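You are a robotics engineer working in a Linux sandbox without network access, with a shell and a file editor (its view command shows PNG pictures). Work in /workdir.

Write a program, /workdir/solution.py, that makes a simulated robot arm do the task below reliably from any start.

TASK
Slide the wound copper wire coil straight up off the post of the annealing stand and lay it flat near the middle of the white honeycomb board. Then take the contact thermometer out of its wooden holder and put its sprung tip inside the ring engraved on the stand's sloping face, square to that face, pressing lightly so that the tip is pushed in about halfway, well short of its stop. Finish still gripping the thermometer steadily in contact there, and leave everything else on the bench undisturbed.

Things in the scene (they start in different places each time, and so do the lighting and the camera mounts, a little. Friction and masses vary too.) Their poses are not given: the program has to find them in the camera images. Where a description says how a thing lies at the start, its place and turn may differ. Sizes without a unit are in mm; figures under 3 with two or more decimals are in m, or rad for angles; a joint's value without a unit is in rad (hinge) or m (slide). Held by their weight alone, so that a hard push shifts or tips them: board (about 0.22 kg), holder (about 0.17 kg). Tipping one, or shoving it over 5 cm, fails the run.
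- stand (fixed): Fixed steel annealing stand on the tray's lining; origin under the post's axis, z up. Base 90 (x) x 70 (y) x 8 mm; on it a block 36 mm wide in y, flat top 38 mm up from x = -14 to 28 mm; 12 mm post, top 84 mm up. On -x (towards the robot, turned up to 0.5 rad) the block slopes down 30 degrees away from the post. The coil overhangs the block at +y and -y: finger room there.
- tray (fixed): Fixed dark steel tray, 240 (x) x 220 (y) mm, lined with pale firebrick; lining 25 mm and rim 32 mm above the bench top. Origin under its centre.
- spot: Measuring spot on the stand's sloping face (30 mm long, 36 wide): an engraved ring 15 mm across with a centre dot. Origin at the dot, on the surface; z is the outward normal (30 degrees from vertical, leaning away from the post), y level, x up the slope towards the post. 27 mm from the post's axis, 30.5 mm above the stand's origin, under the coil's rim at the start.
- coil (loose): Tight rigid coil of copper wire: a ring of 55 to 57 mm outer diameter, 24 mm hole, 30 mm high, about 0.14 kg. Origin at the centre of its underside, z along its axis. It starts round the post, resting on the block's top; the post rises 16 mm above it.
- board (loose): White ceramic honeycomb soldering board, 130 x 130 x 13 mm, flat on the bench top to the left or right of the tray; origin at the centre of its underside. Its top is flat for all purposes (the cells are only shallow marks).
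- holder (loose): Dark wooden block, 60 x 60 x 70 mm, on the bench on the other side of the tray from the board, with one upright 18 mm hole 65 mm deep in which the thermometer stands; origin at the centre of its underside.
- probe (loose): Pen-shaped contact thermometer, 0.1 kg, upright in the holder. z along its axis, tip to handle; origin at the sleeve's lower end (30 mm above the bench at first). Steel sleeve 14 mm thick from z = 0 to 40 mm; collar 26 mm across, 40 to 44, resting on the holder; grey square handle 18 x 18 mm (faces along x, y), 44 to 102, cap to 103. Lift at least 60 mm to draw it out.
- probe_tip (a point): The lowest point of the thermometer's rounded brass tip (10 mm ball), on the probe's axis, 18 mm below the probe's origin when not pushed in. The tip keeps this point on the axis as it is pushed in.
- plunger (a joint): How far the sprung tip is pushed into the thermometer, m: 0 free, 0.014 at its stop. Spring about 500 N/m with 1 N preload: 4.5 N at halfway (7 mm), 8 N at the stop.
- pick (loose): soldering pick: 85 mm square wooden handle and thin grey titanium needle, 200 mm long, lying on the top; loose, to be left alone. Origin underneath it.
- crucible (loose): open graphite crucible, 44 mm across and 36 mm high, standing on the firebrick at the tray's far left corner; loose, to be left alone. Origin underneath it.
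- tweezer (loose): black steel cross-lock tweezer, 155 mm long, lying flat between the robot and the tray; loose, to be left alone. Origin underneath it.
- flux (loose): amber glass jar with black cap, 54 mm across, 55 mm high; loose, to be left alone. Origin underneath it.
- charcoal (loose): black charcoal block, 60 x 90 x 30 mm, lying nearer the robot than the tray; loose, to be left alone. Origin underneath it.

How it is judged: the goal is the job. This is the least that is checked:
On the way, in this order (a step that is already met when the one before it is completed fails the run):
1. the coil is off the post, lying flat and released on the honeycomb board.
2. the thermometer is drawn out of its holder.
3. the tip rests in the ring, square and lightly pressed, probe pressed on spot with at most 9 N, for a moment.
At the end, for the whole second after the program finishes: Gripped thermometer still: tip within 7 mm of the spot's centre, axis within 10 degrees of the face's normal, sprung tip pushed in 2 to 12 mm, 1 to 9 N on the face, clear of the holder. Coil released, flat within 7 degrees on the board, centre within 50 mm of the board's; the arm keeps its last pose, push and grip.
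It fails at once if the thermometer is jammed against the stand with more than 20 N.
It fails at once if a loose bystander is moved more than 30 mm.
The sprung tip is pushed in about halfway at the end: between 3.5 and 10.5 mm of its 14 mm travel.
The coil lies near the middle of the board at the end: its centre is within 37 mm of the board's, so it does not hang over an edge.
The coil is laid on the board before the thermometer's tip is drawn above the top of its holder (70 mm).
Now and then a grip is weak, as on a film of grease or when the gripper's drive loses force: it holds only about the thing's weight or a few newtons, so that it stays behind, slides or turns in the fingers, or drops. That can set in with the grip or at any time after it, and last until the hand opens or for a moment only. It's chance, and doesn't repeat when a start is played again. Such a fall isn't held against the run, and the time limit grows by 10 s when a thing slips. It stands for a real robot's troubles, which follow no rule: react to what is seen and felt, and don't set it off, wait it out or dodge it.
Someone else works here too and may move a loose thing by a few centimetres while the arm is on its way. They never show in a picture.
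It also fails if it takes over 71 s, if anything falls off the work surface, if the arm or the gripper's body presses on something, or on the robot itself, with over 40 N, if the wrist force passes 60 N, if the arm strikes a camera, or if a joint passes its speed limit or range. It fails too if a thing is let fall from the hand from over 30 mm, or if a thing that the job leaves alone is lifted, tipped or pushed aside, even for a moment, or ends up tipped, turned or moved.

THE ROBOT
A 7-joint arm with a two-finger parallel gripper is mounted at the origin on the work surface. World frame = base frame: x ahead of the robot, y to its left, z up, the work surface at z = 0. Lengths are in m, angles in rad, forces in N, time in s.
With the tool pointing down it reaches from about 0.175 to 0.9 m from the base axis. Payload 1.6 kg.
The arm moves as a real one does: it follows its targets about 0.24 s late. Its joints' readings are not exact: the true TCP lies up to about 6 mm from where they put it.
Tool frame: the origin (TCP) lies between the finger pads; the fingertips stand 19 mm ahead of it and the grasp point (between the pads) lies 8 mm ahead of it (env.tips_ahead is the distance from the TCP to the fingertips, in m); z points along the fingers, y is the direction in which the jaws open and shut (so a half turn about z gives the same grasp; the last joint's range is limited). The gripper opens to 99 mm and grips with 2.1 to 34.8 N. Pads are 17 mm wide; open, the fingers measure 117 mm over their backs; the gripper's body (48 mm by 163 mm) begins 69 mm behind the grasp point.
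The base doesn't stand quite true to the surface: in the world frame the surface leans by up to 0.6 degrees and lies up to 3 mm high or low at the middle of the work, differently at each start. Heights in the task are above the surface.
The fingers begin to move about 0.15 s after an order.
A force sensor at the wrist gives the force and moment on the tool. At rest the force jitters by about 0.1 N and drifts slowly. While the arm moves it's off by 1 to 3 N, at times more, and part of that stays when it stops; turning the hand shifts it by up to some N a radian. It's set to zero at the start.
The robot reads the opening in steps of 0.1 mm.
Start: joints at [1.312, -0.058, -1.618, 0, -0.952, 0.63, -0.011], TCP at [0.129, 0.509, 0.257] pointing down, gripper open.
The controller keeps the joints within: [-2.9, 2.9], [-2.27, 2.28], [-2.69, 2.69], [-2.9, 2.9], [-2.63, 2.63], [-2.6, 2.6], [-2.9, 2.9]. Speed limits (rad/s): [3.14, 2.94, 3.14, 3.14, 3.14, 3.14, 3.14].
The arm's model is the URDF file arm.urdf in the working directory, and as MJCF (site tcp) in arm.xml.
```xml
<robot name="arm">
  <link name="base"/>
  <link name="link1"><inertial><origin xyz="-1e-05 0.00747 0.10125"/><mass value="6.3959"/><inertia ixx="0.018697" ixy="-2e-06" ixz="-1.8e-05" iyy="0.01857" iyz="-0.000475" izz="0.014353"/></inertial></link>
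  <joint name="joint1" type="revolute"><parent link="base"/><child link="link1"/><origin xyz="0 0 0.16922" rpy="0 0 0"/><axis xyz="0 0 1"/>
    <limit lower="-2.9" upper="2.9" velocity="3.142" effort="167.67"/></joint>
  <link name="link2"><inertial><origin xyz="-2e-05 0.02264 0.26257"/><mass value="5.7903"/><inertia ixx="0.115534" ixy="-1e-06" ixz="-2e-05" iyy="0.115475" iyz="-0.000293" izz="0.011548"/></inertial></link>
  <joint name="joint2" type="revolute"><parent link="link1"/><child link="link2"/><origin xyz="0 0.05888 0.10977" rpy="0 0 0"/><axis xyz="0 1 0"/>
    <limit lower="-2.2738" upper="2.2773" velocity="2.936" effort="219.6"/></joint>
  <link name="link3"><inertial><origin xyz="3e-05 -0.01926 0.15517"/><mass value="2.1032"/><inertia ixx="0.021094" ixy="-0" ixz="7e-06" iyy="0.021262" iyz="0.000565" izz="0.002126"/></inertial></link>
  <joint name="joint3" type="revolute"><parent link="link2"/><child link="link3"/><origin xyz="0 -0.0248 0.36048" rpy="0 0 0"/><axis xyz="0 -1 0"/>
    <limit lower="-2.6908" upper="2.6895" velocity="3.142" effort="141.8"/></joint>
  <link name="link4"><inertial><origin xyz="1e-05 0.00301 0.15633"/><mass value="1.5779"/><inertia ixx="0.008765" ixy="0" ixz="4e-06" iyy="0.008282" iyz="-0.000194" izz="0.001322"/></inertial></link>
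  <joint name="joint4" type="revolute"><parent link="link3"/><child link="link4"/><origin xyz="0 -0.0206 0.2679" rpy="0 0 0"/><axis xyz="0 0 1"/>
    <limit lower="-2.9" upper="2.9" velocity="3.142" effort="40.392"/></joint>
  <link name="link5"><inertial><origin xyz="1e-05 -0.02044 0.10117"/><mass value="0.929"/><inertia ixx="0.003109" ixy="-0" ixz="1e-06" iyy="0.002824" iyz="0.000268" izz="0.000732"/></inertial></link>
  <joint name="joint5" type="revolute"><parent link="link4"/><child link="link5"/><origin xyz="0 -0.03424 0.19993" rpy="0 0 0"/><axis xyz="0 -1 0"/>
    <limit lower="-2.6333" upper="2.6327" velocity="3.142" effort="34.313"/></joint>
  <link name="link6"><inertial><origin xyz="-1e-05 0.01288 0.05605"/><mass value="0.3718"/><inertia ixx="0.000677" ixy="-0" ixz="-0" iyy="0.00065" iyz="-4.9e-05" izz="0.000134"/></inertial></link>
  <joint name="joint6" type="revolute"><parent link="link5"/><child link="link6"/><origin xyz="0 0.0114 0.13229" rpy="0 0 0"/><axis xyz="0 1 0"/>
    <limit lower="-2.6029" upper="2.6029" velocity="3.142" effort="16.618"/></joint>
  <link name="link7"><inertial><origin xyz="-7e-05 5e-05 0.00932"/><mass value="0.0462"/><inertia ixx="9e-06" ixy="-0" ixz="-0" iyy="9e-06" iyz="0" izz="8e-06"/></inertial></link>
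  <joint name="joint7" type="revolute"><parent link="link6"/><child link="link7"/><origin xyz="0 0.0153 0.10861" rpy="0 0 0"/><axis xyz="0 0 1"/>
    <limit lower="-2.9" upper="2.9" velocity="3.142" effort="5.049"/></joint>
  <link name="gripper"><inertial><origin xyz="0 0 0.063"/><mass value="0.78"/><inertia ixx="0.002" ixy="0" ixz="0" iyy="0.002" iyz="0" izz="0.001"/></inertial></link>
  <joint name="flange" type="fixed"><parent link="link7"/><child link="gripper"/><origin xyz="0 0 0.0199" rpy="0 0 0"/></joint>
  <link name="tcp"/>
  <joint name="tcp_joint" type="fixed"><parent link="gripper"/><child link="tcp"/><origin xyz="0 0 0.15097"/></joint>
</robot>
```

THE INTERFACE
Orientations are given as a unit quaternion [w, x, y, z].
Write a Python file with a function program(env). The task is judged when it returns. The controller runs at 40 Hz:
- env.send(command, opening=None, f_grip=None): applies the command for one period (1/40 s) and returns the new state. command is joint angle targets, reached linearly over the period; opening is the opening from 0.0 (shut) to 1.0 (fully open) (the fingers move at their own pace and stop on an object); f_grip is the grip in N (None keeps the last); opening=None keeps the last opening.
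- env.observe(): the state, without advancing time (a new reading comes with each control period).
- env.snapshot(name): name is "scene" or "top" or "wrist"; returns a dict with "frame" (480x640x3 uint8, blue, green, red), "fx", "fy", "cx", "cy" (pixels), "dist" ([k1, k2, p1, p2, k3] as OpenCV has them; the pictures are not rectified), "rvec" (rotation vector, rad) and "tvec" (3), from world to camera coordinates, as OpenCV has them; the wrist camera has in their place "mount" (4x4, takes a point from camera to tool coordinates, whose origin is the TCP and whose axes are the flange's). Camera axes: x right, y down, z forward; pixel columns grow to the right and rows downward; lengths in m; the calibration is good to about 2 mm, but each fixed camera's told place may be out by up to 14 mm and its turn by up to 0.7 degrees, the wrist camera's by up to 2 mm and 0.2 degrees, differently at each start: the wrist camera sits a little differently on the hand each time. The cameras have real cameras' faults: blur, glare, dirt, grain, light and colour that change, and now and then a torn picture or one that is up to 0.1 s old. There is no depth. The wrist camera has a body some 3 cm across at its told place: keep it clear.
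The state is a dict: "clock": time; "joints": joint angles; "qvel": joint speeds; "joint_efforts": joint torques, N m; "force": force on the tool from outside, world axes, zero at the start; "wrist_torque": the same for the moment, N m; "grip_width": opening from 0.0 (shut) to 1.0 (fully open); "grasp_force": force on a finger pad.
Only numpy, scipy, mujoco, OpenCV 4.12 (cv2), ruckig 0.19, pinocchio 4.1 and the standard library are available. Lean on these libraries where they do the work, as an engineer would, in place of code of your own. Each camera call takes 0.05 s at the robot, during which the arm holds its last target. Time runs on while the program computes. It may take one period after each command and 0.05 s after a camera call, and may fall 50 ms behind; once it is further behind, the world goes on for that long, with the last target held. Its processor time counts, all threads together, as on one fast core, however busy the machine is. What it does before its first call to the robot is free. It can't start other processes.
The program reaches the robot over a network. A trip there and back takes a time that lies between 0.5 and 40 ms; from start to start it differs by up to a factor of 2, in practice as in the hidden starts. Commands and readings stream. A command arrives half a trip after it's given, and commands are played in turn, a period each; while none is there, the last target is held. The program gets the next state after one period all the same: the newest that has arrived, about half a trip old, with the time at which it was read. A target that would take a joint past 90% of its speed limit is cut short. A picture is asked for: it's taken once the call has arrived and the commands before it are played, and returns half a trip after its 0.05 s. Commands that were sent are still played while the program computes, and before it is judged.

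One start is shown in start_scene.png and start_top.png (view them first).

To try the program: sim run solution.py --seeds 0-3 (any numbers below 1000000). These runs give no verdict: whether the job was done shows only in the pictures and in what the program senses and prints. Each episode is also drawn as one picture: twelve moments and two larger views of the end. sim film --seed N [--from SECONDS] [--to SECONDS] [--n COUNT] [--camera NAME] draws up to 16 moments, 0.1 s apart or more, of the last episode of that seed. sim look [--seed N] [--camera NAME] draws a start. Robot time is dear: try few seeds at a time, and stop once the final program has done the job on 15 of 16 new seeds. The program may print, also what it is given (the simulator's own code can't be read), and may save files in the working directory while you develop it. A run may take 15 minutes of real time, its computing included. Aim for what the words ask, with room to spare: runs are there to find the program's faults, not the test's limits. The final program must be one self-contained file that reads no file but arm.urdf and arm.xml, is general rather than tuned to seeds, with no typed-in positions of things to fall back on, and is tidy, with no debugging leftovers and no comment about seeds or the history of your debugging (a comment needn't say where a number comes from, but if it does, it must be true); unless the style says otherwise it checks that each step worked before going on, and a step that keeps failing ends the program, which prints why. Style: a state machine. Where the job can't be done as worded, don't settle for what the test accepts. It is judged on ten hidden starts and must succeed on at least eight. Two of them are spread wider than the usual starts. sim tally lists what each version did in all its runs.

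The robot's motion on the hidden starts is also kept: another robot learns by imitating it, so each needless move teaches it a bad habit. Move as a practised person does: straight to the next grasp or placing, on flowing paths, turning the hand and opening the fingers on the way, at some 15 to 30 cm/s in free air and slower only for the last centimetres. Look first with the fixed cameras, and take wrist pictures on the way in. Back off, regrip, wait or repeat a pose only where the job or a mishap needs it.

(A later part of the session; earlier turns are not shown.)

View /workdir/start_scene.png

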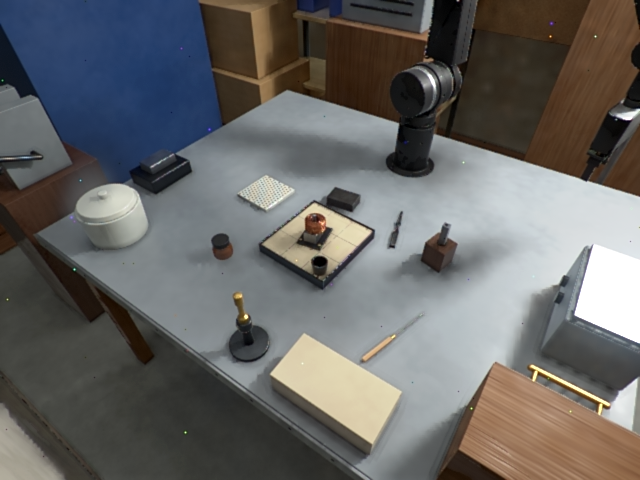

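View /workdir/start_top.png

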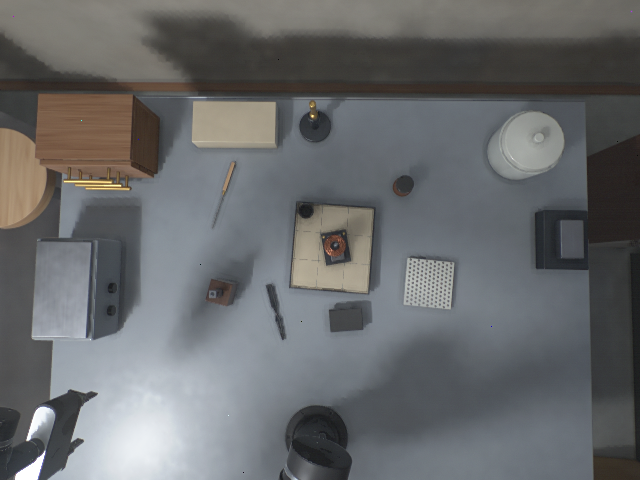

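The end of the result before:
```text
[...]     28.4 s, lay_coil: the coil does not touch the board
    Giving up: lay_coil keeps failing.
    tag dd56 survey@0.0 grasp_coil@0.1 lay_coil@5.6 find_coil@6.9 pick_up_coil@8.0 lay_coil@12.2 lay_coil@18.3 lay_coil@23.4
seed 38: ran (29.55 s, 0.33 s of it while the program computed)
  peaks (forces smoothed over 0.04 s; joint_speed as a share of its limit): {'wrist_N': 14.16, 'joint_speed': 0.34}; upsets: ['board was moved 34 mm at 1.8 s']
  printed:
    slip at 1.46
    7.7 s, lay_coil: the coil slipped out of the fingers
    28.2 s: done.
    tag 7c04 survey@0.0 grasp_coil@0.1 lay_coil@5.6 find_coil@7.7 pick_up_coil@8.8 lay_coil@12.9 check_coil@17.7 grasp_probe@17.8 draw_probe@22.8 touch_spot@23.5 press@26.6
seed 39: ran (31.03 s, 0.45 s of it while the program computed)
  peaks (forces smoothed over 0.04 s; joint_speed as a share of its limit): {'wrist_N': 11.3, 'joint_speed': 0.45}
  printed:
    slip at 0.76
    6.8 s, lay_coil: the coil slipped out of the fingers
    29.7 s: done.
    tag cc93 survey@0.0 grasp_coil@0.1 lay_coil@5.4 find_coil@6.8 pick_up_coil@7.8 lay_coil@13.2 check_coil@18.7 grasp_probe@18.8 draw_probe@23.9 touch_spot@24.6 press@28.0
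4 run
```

```bash
cd /workdir && sed -n 1,620p solution.py
```

```bash
cd /workdir && sed -n 620,1300p solution.py
```

```text
"""Move the copper coil from its post to the honeycomb board, then press the thermometer on the stand's spot.

Poses are 4x4 matrices. The hand's frame has its origin at the grasp point, z towards the wrist, y along the
jaws' travel and x towards the wrist camera, so a hand that points straight down has no pitch or roll.
"""
import copy
from collections import Counter, namedtuple

import cv2
import mujoco
import numpy as np
import ruckig
from scipy.spatial import ConvexHull
from scipy.spatial.transform import Rotation

cv2.setNumThreads(1)

MM = 0.001
PERIOD = 0.025
TRAVEL, LIFT, APPROACH, CAREFUL, CREEP = 0.27, 0.18, 0.11, 0.023, 0.015  # m/s
JOINT_SPEED = 1.4  # rad/s
FULL_OPENING = 0.099
GRIP = 30.0  # N
TOUCH = 2.0  # N at which the tip counts as touching
FLAT = 0.14  # rad of tilt up to which the coil counts as lying flat
OPENING = 0.85
COIL_CARRY_HEIGHT, PROBE_CARRY_HEIGHT = 0.165, 0.245
WORK_AREA_CENTRE = np.array([0.54, 0.0, 0.0])  # halfway through the arm's reach
UP = np.array([0.0, 0.0, 1.0])


class Failure(Exception):
    """A step did not work; `then` names the state that tries to put it right."""

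    def __init__(self, reason, then):
        super().__init__(reason)
        self.then = then


# ---------------------------------------------------------------- geometry

def frame(position=(0, 0, 0), yaw=0.0, pitch=0.0, roll=0.0):
    pose = np.eye(4)
    pose[:3, :3] = Rotation.from_euler("ZYX", [yaw, pitch, roll]).as_matrix()
    pose[:3, 3] = position
    return pose


def moved(pose, shift):
    pose = pose.copy()
    pose[:3, 3] += shift
    return pose


def twisted(pose, twist):
    """The pose shifted along and turned about its own axes."""
    change = moved(np.eye(4), twist[:3])
    change[:3, :3] = cv2.Rodrigues(np.asarray(twist[3:], float))[0]
    return pose @ change


def apply(pose, points):
    return np.asarray(points) @ pose[:3, :3].T + pose[:3, 3]


def heading(pose):
    return np.arctan2(pose[1, 0], pose[0, 0])


def wrap(angle, period=2 * np.pi):
    return (angle + period / 2) % period - period / 2


def level(pose):
    return frame(pose[:3, 3], heading(pose))


def backed(pose, distance):
    """The pose drawn back along its own z axis."""
    return moved(pose, distance * pose[:3, 2])


def relative(origin, pose):
    return np.linalg.inv(origin) @ pose


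def sideways(origin, pose):
    """How far the pose lies from the z axis of `origin`."""
    return np.linalg.norm(relative(origin, pose)[:2, 3])


def tilt(pose):
    return np.arccos(np.clip(pose[2, 2], -1, 1))


def circle(radius, z, count=20):
    angle = np.arange(count) * 2 * np.pi / count
    return np.c_[radius * np.cos(angle), radius * np.sin(angle), np.full(count, z)]


def box(width, depth, bottom, top):
    return np.array([(x * width / 2, y * depth / 2, z) for x in (-1, 1) for y in (-1, 1) for z in (bottom, top)])


def cylinder(radius, bottom, top):
    return np.r_[circle(radius, bottom), circle(radius, top)]


class Solid:
    """A convex part, given by its corners in mm, with sample points along its edges."""

    def __init__(self, corners, creases=False, spacing=3.0):
        hull = ConvexHull(np.asarray(corners) * MM)
        normals = hull.equations[:, :3]
        self.planes = np.unique(hull.equations.round(6), axis=0)
        rows = []
        for face, neighbours in enumerate(hull.neighbors):
            for other in neighbours[neighbours > face]:
                bend = normals[face] @ normals[other]
                if bend < 0.999:
                    a, b = hull.points[np.intersect1d(hull.simplices[face], hull.simplices[other])]
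                    length = np.linalg.norm(b - a)
                    count = max(1, round(length / (spacing * MM)))
                    rows += [np.r_[a + (b - a) * (i + 0.5) / count, (b - a) / count, normals[face], normals[other],
                                   creases and bend < 0.7] for i in range(count)]
        self.samples = np.array(rows)

    def edges(self, eye):
        """Middles and vectors of the short pieces that make up the outline and the creases facing the eye."""
        sight = eye - self.samples[:, :3]
        first = np.einsum("ij,ij->i", sight, self.samples[:, 6:9]) > 0
        second = np.einsum("ij,ij->i", sight, self.samples[:, 9:12]) > 0
        return self.samples[(first != second) | (first & (self.samples[:, 12] > 0)), :6]

    def hides(self, eye, points, margin):
        """Which points lie behind this part, grown by the margin."""
        start = points @ self.planes[:, :3].T + self.planes[:, 3] - margin
        end = self.planes[:, :3] @ eye + self.planes[:, 3] - margin
        crossing = start / (start - end + 1e-12)
        enter = np.where(start > 0, np.where(end > 0, 2, crossing), 0).max(axis=1)
        leave = np.where(end > 0, crossing, 1).min(axis=1)
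        return enter < leave


class Shape:
    """Solids, and circles (radius, z in mm) that show on their top or bottom faces."""

    def __init__(self, *solids, circles=()):
        self.solids = solids
        self.marks = np.zeros((0, 6))
        for radius, z in circles:
            points = circle(radius, z, 16) * MM
            self.marks = np.r_[self.marks, np.c_[points, (np.roll(points, 1, axis=0) - np.roll(points, -1, axis=0)) / 2]]

    def edges(self, eye):
        rows = np.vstack([solid.edges(eye) for solid in self.solids] + [self.marks])
        return rows[~self.hides(eye, rows[:, :3], -0.3 * MM)]

    def hides(self, eye, points, margin):
        return np.any([solid.hides(eye, points, margin) for solid in self.solids], axis=0)


# The coil's frame is at its centre, the probe's at the place on the handle where it is gripped.
BLOCK_PROFILE = [(-40, 8), (-40, 23), (-14, 38), (28, 38), (28, 8)]
STAND = Shape(Solid(box(90, 70, 0, 8) - (3, 0, 0)),
              Solid([(x, y, z) for x, z in BLOCK_PROFILE for y in (-18, 18)], spacing=5))
TRAY = Shape(Solid(box(240, 220, 0, 32), spacing=10), Solid(box(230, 210, 31, 32.5), spacing=10))
POST = Shape(Solid(cylinder(6, 38, 84), spacing=50))
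COIL = Shape(Solid(np.r_[cylinder(28, -14, 14), cylinder(27, -15, 15)], spacing=4), circles=[(12.2, 15), (12.2, -15)])
HOLDER = Shape(Solid(box(60, 60, 0, 70), creases=True, spacing=4))
BOARD = Shape(Solid(box(130, 130, 0, 13), spacing=6))
HANDLE = Shape(Solid(box(18, 18, -36, 22), creases=True, spacing=3.5), Solid(cylinder(13, -40, -36), spacing=6), circles=[(4.8, 23)])
HANDLE_TOP = Shape(Solid(box(17.5, 17.5, 21.5, 22), spacing=1.5), circles=[(4.8, 23)])
PROBE_BODY = Shape(*HANDLE.solids, Solid(cylinder(7, -80, -40), spacing=4), circles=[(4.8, 23)])
BALL = Solid(np.vstack([circle(5 * np.cos(angle), 5 * np.sin(angle) - 93, 12) for angle in np.linspace(-1.3, 1.3, 6)]))
PROBE = Shape(*PROBE_BODY.solids, Solid(cylinder(4.2, -90, -80), spacing=5), BALL, circles=[(4.8, 23)])
FINGER = Shape(Solid(np.r_[box(18, 9, -11, 0) + (0, 6.5, 0), box(24, 24, 50, 55) + (0, 14, 0)], spacing=50),
               Solid(box(36, 50, 58, 69) + (0, 30, 0), spacing=50))
PALM = Shape(Solid(box(34, 170, 69, 110), spacing=50))

LINING_HEIGHT = 25 * MM
BOARD_HEIGHT = 13 * MM
HOLDER_HEIGHT = 70 * MM
COIL_HALF_HEIGHT = 15 * MM
COIL_ON_STAND = frame((0, 0, 53 * MM))
PROBE_IN_HOLDER = frame((0, 0, 110 * MM))
SPOT_ON_STAND = frame((-27 * MM, 0, 30.5 * MM), pitch=-np.pi / 6)
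TIP = np.array([0, 0, -98 * MM])
SPRING, PRELOAD, HALFWAY = 500.0, 1.0, 7 * MM

# How far a first guess may be off, along and about the world's axes or the thing's own.
Slack = namedtuple("Slack", "shift turn own_axes", defaults=[False])
STANDING = Slack((0.01, 0.01, 0.004), (0.002, 0.002, 0.2))
SEATED = Slack((0.002, 0.002, 0.0005), (0.002, 0.002, 0.15))
LYING = Slack((0.006, 0.006, 0.0005), (0.04, 0.04, 0.1))
TUMBLED = Slack((0.006, 0.006, 0.006), (0.1, 0.1, 0.1))
GRIPPED = Slack((0.001, 0.002, 0.0015), (0.006, 0.02, 0.02), own_axes=True)


# ---------------------------------------------------------------- vision

# Pieces of a shape's edges as a camera sees them: the pixels, their normals and lengths in the picture, and the
# pixels' derivatives by a twist (shift and turn) of the shape in its own frame.
Outline = namedtuple("Outline", "pixels normals lengths slopes")


class View:
    """A picture with its camera's pose; `screens` are (shape, pose) pairs that may hide things."""

    def __init__(self, shot, pose, screens=()):
        self.image = shot["frame"]
        self.matrix = np.array([[shot["fx"], 0, shot["cx"]], [0, shot["fy"], shot["cy"]], [0, 0, 1]])
        self.distortion = np.asarray(shot["dist"], float)
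        self.pose, self.inverse = pose, np.linalg.inv(pose)
        self.screens = list(screens)
        self.smooth = cv2.GaussianBlur(self.image.astype(np.float32), (5, 5), 0.9)

    def project(self, points):
        """Pixels of world points, and their derivatives by those points."""
        pixels, slopes = cv2.projectPoints(apply(self.inverse, points), np.zeros(3), np.zeros(3), self.matrix, self.distortion)
        return pixels[:, 0], slopes[:, 3:6].reshape(-1, 2, 3) @ self.inverse[:3, :3]

    def hidden(self, points, screens=()):
        local = apply(self.inverse, points)
        hidden = (np.abs(local[:, 0]) > 0.78 * local[:, 2]) | (np.abs(local[:, 1]) > 0.59 * local[:, 2])
        for shape, pose in [*self.screens, *screens]:
            back = np.linalg.inv(pose)
            hidden |= shape.hides(apply(back, self.pose[:3, 3]), apply(back, points), 1.0 * MM)
        return hidden

    def outline(self, shape, pose, screens=()):
        """The shape's visible edges, or None if there are hardly any."""
        rows = shape.edges(apply(np.linalg.inv(pose), self.pose[:3, 3]))
        rows = rows[~self.hidden(apply(pose, rows[:, :3]), screens)]
        if len(rows) < 12:
            return None
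        pixels, slopes = self.project(apply(pose, rows[:, :3]))
        slopes = slopes @ pose[:3, :3]
        along = np.einsum("nij,nj->ni", slopes, rows[:, 3:])
        lengths = np.linalg.norm(along, axis=1) + 1e-9
        return Outline(pixels, along[:, ::-1] * (1, -1) / lengths[:, None], lengths,
                       np.concatenate([slopes, np.cross(rows[:, None, :3], slopes)], axis=2))

    def plan(self, centre, half, step):
        """The picture redrawn on the level plane through `centre`, and a map from its cells to the world."""
        count = 2 * np.round(np.array(half) / step).astype(int) + 1
        corner = np.r_[centre[:2] - (count // 2) * step, centre[2]]
        rays = np.c_[self.inverse[:3, 1] * step, self.inverse[:3, 0] * step, apply(self.inverse, corner)]
        maps = cv2.initUndistortRectifyMap(self.matrix, self.distortion, np.linalg.inv(rays), np.eye(3),
                                           tuple(map(int, count[::-1])), cv2.CV_32FC1)
        image = cv2.remap(self.image, *maps, cv2.INTER_LINEAR, borderMode=cv2.BORDER_REPLICATE).astype(np.float32)
        return image, corner + step * np.stack([*np.indices(count), np.zeros(count)], axis=-1)

    def directions(self, corner, size, shrink):
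        """Edge directions (cosine and sine of the doubled angle) in a window, fading where edges are weak."""
        window = self.smooth[corner[1]:corner[1] + size[1] * shrink, corner[0]:corner[0] + size[0] * shrink]
        window = cv2.resize(window, tuple(map(int, size)), interpolation=cv2.INTER_AREA)
        gx, gy = cv2.Sobel(window, -1, 1, 0, ksize=1), cv2.Sobel(window, -1, 0, 1, ksize=1)
        xx, yy, xy = (cv2.GaussianBlur(cv2.transform(product, np.ones((1, 3))), (3, 3), 0.7)
                      for product in (gx * gx, gy * gy, gx * gy))
        total = xx + yy
        total += 0.5 * cv2.blur(total, (9, 9)) + 4 * np.percentile(total[::3, ::3], 30) + 8 * shrink ** 2
        return cv2.merge([(xx - yy) / total, 2 * xy / total])

    def scan(self, shape, poses, twists, screens=(), shrink=2):
        """For each visible pose: the length of edge that agrees with the picture at the best twist, the whole
        length, and the twisted pose. Twists with three columns are shifts along the world's axes."""
        outlines = [(pose, seen) for pose in poses if (seen := self.outline(shape, pose, screens))]
        if not outlines:
            return [(0.0, 1.0, poses[0])]

        def own(pose):
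            return twists if twists.shape[1] == 6 else np.c_[twists @ pose[:3, :3], np.zeros_like(twists)]
        margin = np.abs(outlines[0][1].slopes[::8] @ own(outlines[0][0]).T).max() + 20
        pixels = np.vstack([seen.pixels for _, seen in outlines])
        limits = np.array(self.image.shape[1::-1])
        corner = np.clip(pixels.min(axis=0) - margin, 0, limits - 20).astype(int)
        size = (np.clip(pixels.max(axis=0) + margin, corner + 20, limits) - corner).astype(int) // shrink
        directions = self.directions(corner, size, shrink)
        results = []
        for pose, seen in outlines:
            stride = 1 + len(seen.pixels) // 110
            pixels, normals, lengths, slopes = (column[::stride] for column in seen)
            where = (np.float32(own(pose)) @ np.float32(slopes.reshape(-1, 6).T / shrink)).reshape(len(twists), -1, 2)
            where += np.float32((pixels - corner + 0.5) / shrink - 0.5)
            wanted = np.c_[normals[:, 0] ** 2 - normals[:, 1] ** 2, 2 * normals[:, 0] * normals[:, 1]] * lengths[:, None]
            scores = cv2.remap(directions, where, None, cv2.INTER_LINEAR).reshape(len(twists), -1) @ np.float32(wanted.ravel())
            results.append((stride * scores.max(), stride * lengths.sum(), twisted(pose, own(pose)[scores.argmax()])))
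        return results

    def search(self, shape, poses, shifts, screens=(), shrink=2):
        """Each pose at the shift where the shape's edges match best, in order of merit."""
        results = self.scan(shape, poses, shifts, screens, shrink)
        longest = max(length for _, length, _ in results)
        return [pose for *_, pose in sorted(results, key=lambda result: -result[0] / max(result[1], 0.7 * longest))]

    def locate(self, shape, poses, shifts, slack, screens=(), tries=1, shrink=2):
        """Search, then fit the most promising poses; returns the best as `fit` does."""
        promising = self.search(shape, poses, shifts, screens, shrink)[:tries]
        return max((self.fit(shape, pose, slack, screens) for pose in promising), key=lambda fit: fit[1])

    def edge_offsets(self, pixels, normals, reach):
        """Distance along each normal to the nearest strong edge, and whether there is one."""
        steps = np.arange(-reach - 3, reach + 4)
        line = pixels[:, None] + steps[:, None] * normals[:, None]
        side = 1.5 * normals[:, None, ::-1] * (1, -1)
        left, middle, right = (cv2.remap(self.smooth, (line + k * side).astype(np.float32), None, cv2.INTER_LINEAR,
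                                         borderMode=cv2.BORDER_REPLICATE) for k in (-1, 0, 1))
        profile = (left + middle + right) / 3
        across = np.linalg.norm(profile[:, 2:] - profile[:, :-2], axis=2)
        strength = across[:, 2:-2] * (across[:, 2:-2] >= across[:, 1:-3]) * (across[:, 2:-2] > across[:, 3:-1])
< truncated lines 312-313 >
... np.exp(-0.5 * (steps[3:-3] / reach) ** 2)).argmax(axis=1)
        # A lens blurs light, not pixel values, so the edge's middle is taken in linear light.
        window = profile[rows[:, None], best[:, None] + np.arange(7)] ** 2
        change = np.linalg.norm(window[:, 2:] - window[:, :-2], axis=2) ** 2 + 1e-6
        offsets = steps[3:-3][best] + change @ np.arange(-2, 3) / change.sum(axis=1)
        lengthwise = np.linalg.norm(right - left, axis=2)[rows, best + 3]
        good = strength[rows, best] > np.maximum(3, 1.2 * lengthwise)
        return np.where(good, offsets, 0), good

    def fit(self, shape, pose, slack, screens=()):
        """Refine a pose on the edges; `slack` says how far the guess may be off.

        Returns the pose and the share of the outline that lies on an edge of the picture."""
        axes = np.kron(np.eye(2), np.eye(3) if slack.own_axes else pose[:3, :3])
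        prior, stiffness = pose, axes.T / np.square(np.r_[slack.shift, slack.turn]) @ axes
        for reach in (5, 3, 2):
            seen = self.outline(shape, pose, screens)
            if seen is None:
                return pose, 0.0
            offsets, good = self.edge_offsets(seen.pixels, seen.normals, reach)
            jacobian = np.einsum("ni,nij->nj", seen.normals, seen.slopes)
            back = relative(pose, prior)
            pull = np.r_[back[:3, 3], Rotation.from_matrix(back[:3, :3]).as_rotvec()]
            step = np.zeros(6)
            for _ in range(4):
                weights = 0.05 * seen.lengths * good / (1 + ((offsets - jacobian @ step) / (0.4 * reach)) ** 2) ** 2
                step = np.linalg.solve(jacobian.T * weights @ jacobian + stiffness,
                                       jacobian.T @ (weights * offsets) + stiffness @ pull)
            pose = twisted(pose, step)
        tolerance = 0.6 + 0.45 * MM * np.linalg.norm(jacobian[:, :3], axis=1)
        return pose, np.average(good & (np.abs(offsets - jacobian @ step) < tolerance), weights=seen.lengths)


def grid(radius, step, first=(1, 0, 0), second=(0, 1, 0)):
    ticks = np.arange(-round(radius / step), round(radius / step) + 1) * step
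    return (ticks[:, None, None] * first + ticks[None, :, None] * second).reshape(-1, 3)


def twists(x=0, y=0, z=0, about_x=0, about_y=0):
    """Every combination of the given shifts (mm) and turns (degrees)."""
    steps = np.stack(np.meshgrid(x, y, z, about_x, about_y, 0), axis=-1).reshape(-1, 6)
    return steps * np.repeat([MM, np.pi / 180], 3)


def turns(pose, span, step):
    return [pose @ frame(yaw=k * step) for k in range(-round(span / step), round(span / step) + 1)]


def redness(image, blur=1.0):
    blue, green, red = cv2.split(cv2.GaussianBlur(image, (0, 0), blur))
    return (red - green) / ((blue + green + red) / 3 + 25)


def yellowness(image):
    return np.clip((image[..., 2] - image[..., 0]) / (image.mean(axis=2) + 25), -0.2, 0.4)


def dottiness(image, step):
    """How densely small dark dots cover each place."""
    grey = cv2.GaussianBlur(np.log(image.mean(axis=2) + 20), (0, 0), 2 * MM / step)
    xx, yy, xy = (cv2.Sobel(grey, -1, dx, dy, ksize=3) for dx, dy in ((2, 0), (0, 2), (1, 1)))
    dots = np.maximum((xx + yy) / 2 - np.hypot((xx - yy) / 2, xy), 0)
    dots = cv2.GaussianBlur(dots, (0, 0), 5 * MM / step)
    return np.minimum(dots, np.percentile(dots, 98))


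def cells(half, step):
    ticks = np.arange(-round(half / step), round(half / step) + 1) * step
    return np.meshgrid(ticks, ticks, indexing="ij")


def square(side, yaw, half, step):
    x, y = cells(half, step)
    reach = np.maximum(np.abs(x * np.cos(yaw) + y * np.sin(yaw)), np.abs(y * np.cos(yaw) - x * np.sin(yaw)))
    return np.clip((side / 2 - reach) / step + 0.5, 0, 1)


def best_match(feature, places, template, allowed=None):
    """Where the template fits the feature map best, and the correlation there."""
    template = np.float32(template)
    likeness = cv2.matchTemplate(feature, template, cv2.TM_CCOEFF_NORMED)
    merit = np.maximum(likeness, 0) ** 2 * cv2.matchTemplate(feature, template, cv2.TM_CCOEFF)
    margin = len(template) // 2
    places = places[margin:-margin, margin:-margin]
    if allowed is not None:
        merit *= allowed(places[..., 0], places[..., 1])
    index = np.unravel_index(merit.argmax(), merit.shape)
    return places[index], likeness[index]


def spot_tray(view, centre, radius):
    image, places = view.plan(np.r_[centre[:2], LINING_HEIGHT], np.add(radius, 0.16), 6 * MM)
    return best_match(yellowness(image), places, square(0.225, 0, 0.16, 6 * MM))


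def spot_coil(view, centre, radius, allowed=None, hole=0.012):
    """Colour match of a coil whose centre is as high as `centre`."""
    step = 2.5 * MM
    image, places = view.plan(centre + COIL_HALF_HEIGHT * UP, np.add(radius, 0.045), step)
    distance = np.hypot(*cells(0.045, step))
    place, likeness = best_match(redness(image), places, (distance >= hole) & (distance < 0.029), allowed)
    return place - COIL_HALF_HEIGHT * UP, likeness


def locate_coil(view, groups):
    """The coil's pose and match, from groups of (poses, shifts, slack, tries, bonus for being likely).

    The windings look like edges, so a fit also counts for how well it parts copper from its surroundings."""
    red = np.clip(redness(view.smooth, 0.3), 0, 0.45)
    tinted = copy.copy(view)
    tinted.smooth = cv2.merge([350 * red + 20, cv2.cvtColor(view.smooth, cv2.COLOR_BGR2GRAY), np.zeros_like(red)])

    def parting(pose):
        rim = cv2.convexHull(np.float32(view.project(apply(pose, COIL.solids[0].samples[:, :3]))[0]))
        inside, outside = (cv2.remap(red, scale * rim + (1 - scale) * rim.mean(axis=0), None, cv2.INTER_LINEAR).mean()
                           for scale in (0.93, 1.07))
        return (inside - outside) / 0.35
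    fits = [(*tinted.fit(COIL, pose, slack), bonus)
            for poses, shifts, slack, tries, bonus in groups if poses for pose in tinted.search(COIL, poses, shifts)[:tries]]
    return max(fits, key=lambda fit: fit[1] + fit[2] + parting(fit[0]))[:2]


def locate_held_probe(view, shape, gripped, last, play):
    """The probe's pose and match, given where it was when gripped (give or take `play` mm) and when last seen.

    It can slide and turn between the pads, but most likely has not."""
    def merit(result):
        return result[0] - 0.1 * result[1]
    last = view.scan(shape, [last], twists(x=(-0.7, 0, 0.7), y=np.arange(-3, 3.1, 0.5)), shrink=1)[0][2]
    stayed = view.fit(shape, last, GRIPPED)
    gripped = gripped @ frame((0, relative(gripped, stayed[0])[1, 3], 0))
    poses = [gripped @ frame(pitch=pitch) for pitch in np.arange(-0.24, 0.62, 0.12)]
    rough = view.scan(shape, poses, twists(x=np.arange(-play, play + 1, 2), z=np.arange(-26, 27, 2), about_y=np.arange(-3, 4)))
    starts = [stayed[0]] + [pose for *_, pose in sorted(rough, key=merit)[-2:]]
    fine = view.scan(shape, starts, twists(x=(-0.6, 0, 0.6), z=np.arange(-2, 3), about_y=np.arange(-1, 1.1, 0.5)), shrink=1)
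    best = max(fine, key=merit)
    ends = [view.project(apply(pose, [TIP, 22 * MM * UP]))[0] for pose in (stayed[0], best[2])]
    if merit(best) < 1.12 * merit(fine[0]) or np.abs(ends[0] - ends[1]).max() < 3.5:
        return stayed
    return view.fit(shape, best[2], GRIPPED)


def brass_spots(view, centre, radius, count):
    """The places, level with `centre`, that look most like the probe's brass ball."""
    image, places = view.plan(centre, (radius, radius), 1.5 * MM)
    warmth = cv2.GaussianBlur((image[..., 2] - image[..., 0]) / (image.mean(axis=2) + 25), (0, 0), 1.8)
    spots = cv2.morphologyEx(warmth, cv2.MORPH_TOPHAT, np.ones((11, 11)))
    peaks = (spots == cv2.dilate(spots, np.ones((11, 11)))) & (spots > 0.1)
    places = places[peaks][np.argsort(-spots[peaks])]
    return places[~view.hidden(places)][:count]


def probe_likeness(view, pose):
    """High where a grey body with a dark collar lies along the pose."""
    def colours(heights, lift):
        upwards = UP - pose[:3, 2] * pose[2, 2]
        pixels = view.project(apply(pose, np.outer(heights, UP) * MM) + lift * MM * upwards)[0]
        return cv2.remap(view.smooth, np.float32(pixels[None]), None, cv2.INTER_LINEAR)[0]
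    sleeve, handle = colours(np.arange(-75, -46, 4), 6), colours(np.arange(-30, 20, 4), 8)
    collar = colours(np.arange(-42, -33), 12).mean(axis=1).min()
    body = np.r_[sleeve, handle]
    contrast = 1 - (collar + 10) / (min(np.median(sleeve), np.median(handle)) + 10)
    tint = np.mean(np.abs(body[:, 2] - body[:, 0]) / (body.mean(axis=1) + 25))
    return np.clip(contrast, -0.2, 0.3) - 2 * max(tint - 0.12, 0)


def spot_holder(view, centre, radius, allowed=None):
    step = 2.5 * MM
    image, places = view.plan(centre + HOLDER_HEIGHT * UP, np.add(radius, 0.055), step)
    distance = np.hypot(*cells(0.055, step))
    place, likeness = best_match(redness(image), places, (distance < 0.034) * np.where(distance < 0.014, 0.4, 1), allowed)
    return place - HOLDER_HEIGHT * UP, likeness


def spot_board(view, centre, radius, allowed=None):
    step = 2 * MM
    image, places = view.plan(centre + BOARD_HEIGHT * UP, np.add(radius, 0.096), step)
    dots = cv2.resize(dottiness(image, step)[1:, 1:], None, fx=0.5, fy=0.5, interpolation=cv2.INTER_AREA)
    places = places[1::2, 1::2]
    if view.screens:
        dots[view.hidden(places.reshape(-1, 3)).reshape(dots.shape)] = 0.4 * dots.max()
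    place, likeness = max((best_match(dots, places, square(0.125, yaw, 0.096, 2 * step), allowed)
                           for yaw in (-0.6, -0.3, 0, 0.3, 0.6)), key=lambda match: match[1])
    return place - BOARD_HEIGHT * UP, likeness


# ---------------------------------------------------------------- motion

TOOL_TO_HAND = frame((0, 0, 8 * MM), pitch=np.pi)


def coordinates(pose):
    return np.r_[pose[:3, 3], Rotation.from_matrix(pose[:3, :3]).as_euler("ZYX")]


def extent(difference):
    """Size of a difference of coordinates in m, with a radian counted as 20 cm."""
    return max(np.linalg.norm(difference[:3]), 0.2 * np.linalg.norm(difference[3:]))


class Stroke:
    """A straight, jerk-limited move. Strokes that overlap in time add up to a rounded path."""

    def __init__(self, change, speed):
        self.change, self.length, self.time = change, extent(change), 0.0
        limits = ruckig.InputParameter(1)
        limits.target_position = [self.length]
        limits.max_velocity, limits.max_acceleration, limits.max_jerk = [speed], [0.8], [5.0]
        self.profile = ruckig.Trajectory(1)
        ruckig.Ruckig(1).calculate(limits, self.profile)

    def left(self):
        return self.change * (1 - self.profile.at_time(min(self.time, self.profile.duration))[0][0] / self.length)


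class Arm:
    """Streams Cartesian strokes to the joints and keeps track of what the hand feels."""

    def __init__(self, env):
        self.env = env
        self.model = mujoco.MjModel.from_xml_path("arm.xml")
        self.data = mujoco.MjData(self.model)
        self.strokes, self.history = [], []
        self.opening = 1.0
        self.pace = 1.0  # below one while a joint would otherwise turn too fast
        self.watch = None  # called every period; may raise Failure
        self.record(env.observe())
        self.joints = self.state["joints"].copy()
        self.posture = self.joints.copy()
        self.goal = coordinates(self.hand)

    def forward(self, joints):
        self.data.qpos[:] = joints
        mujoco.mj_kinematics(self.model, self.data)
        pose = np.eye(4)
        pose[:3, :3], pose[:3, 3] = self.data.site_xmat[0].reshape(3, 3), self.data.site_xpos[0]
        return pose @ TOOL_TO_HAND

    def solve(self, pose):
        """Joints for a hand pose near the last ones, drifting away from their limits and to the wrist's first posture."""
        joints, jacobian = self.joints.copy(), np.zeros((6, 7))
        comfortable = np.clip(joints, *(0.83 * self.model.jnt_range.T))
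        drift = 0.02 * (self.posture - joints) * (0, 0, 0, 1, 1, 1, 0) + 0.25 * (comfortable - joints)
        drift *= min(extent(self.goal - self.target()) / 0.03, 1)
        for _ in range(3):
            now = self.forward(joints)
            mujoco.mj_comPos(self.model, self.data)
            mujoco.mj_jac(self.model, self.data, jacobian[:3], jacobian[3:], now[:3, 3].copy(), self.model.site_bodyid[0])
            error = np.r_[pose[:3, 3] - now[:3, 3], Rotation.from_matrix(pose[:3, :3] @ now[:3, :3].T).as_rotvec()]
            joints += drift + jacobian.T @ np.linalg.solve(jacobian @ jacobian.T + 1e-6 * np.eye(6), error - jacobian @ drift)
            drift = np.zeros(7)
        return np.clip(joints, *(0.97 * self.model.jnt_range.T))

    def record(self, state):
        self.state = state
        self.hand = self.forward(state["joints"])
        self.width = state["grip_width"] * FULL_OPENING
        self.history = self.history[-40:] + [state]

    def force(self, count=3):
        return np.mean([state["force"] for state in self.history[-count:]], axis=0)

    def earlier_force(self):
        """The sensor's reading a moment ago, which serves as its zero when a contact begins."""
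        return np.mean([state["force"] for state in self.history[-22:-8] or self.history], axis=0)

    def target(self):
        return self.goal - sum((stroke.left() for stroke in self.strokes), np.zeros(6))

    def tick(self):
        for stroke in self.strokes:
            stroke.time += self.pace * PERIOD
        target = self.target()
        joints = self.solve(frame(target[:3], *target[3:]))
        fastest = np.abs(joints - self.joints).max() / PERIOD
        self.pace = np.clip(self.pace * min(JOINT_SPEED / max(fastest, 1e-6), 1.05), 0.2, 1)
        self.joints = joints
        self.strokes = [stroke for stroke in self.strokes if stroke.time < stroke.profile.duration]
        self.record(self.env.send(self.joints, self.opening, GRIP))
        if self.watch:
            self.watch()

    def head_for(self, pose, speed):
        """Add a stroke to the pose; strokes under way carry on beneath it."""
        goal = coordinates(pose)
        bearing = np.arctan2(goal[1], goal[0])
        goal[3] = bearing + wrap(goal[3] - bearing)
        if extent(goal - self.goal) > 1e-5:
            self.strokes.append(Stroke(goal - self.goal, speed))
            self.goal = goal

    def goal_pose(self):
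        return frame(self.goal[:3], *self.goal[3:])

    def stop(self):
        """Drop the strokes; the hand glides on to the last pose commanded."""
        self.strokes, self.goal = [], self.target()

    def lag(self):
        """The goal's coordinates less the hand's."""
        lag = self.goal - coordinates(self.hand)
        return np.r_[lag[:3], wrap(lag[3:])]

    def halt(self):
        """Drop the strokes and stay where the hand is."""
        self.strokes, self.goal = [], self.goal - self.lag()

    def run(self, done, timeout=8.0):
```

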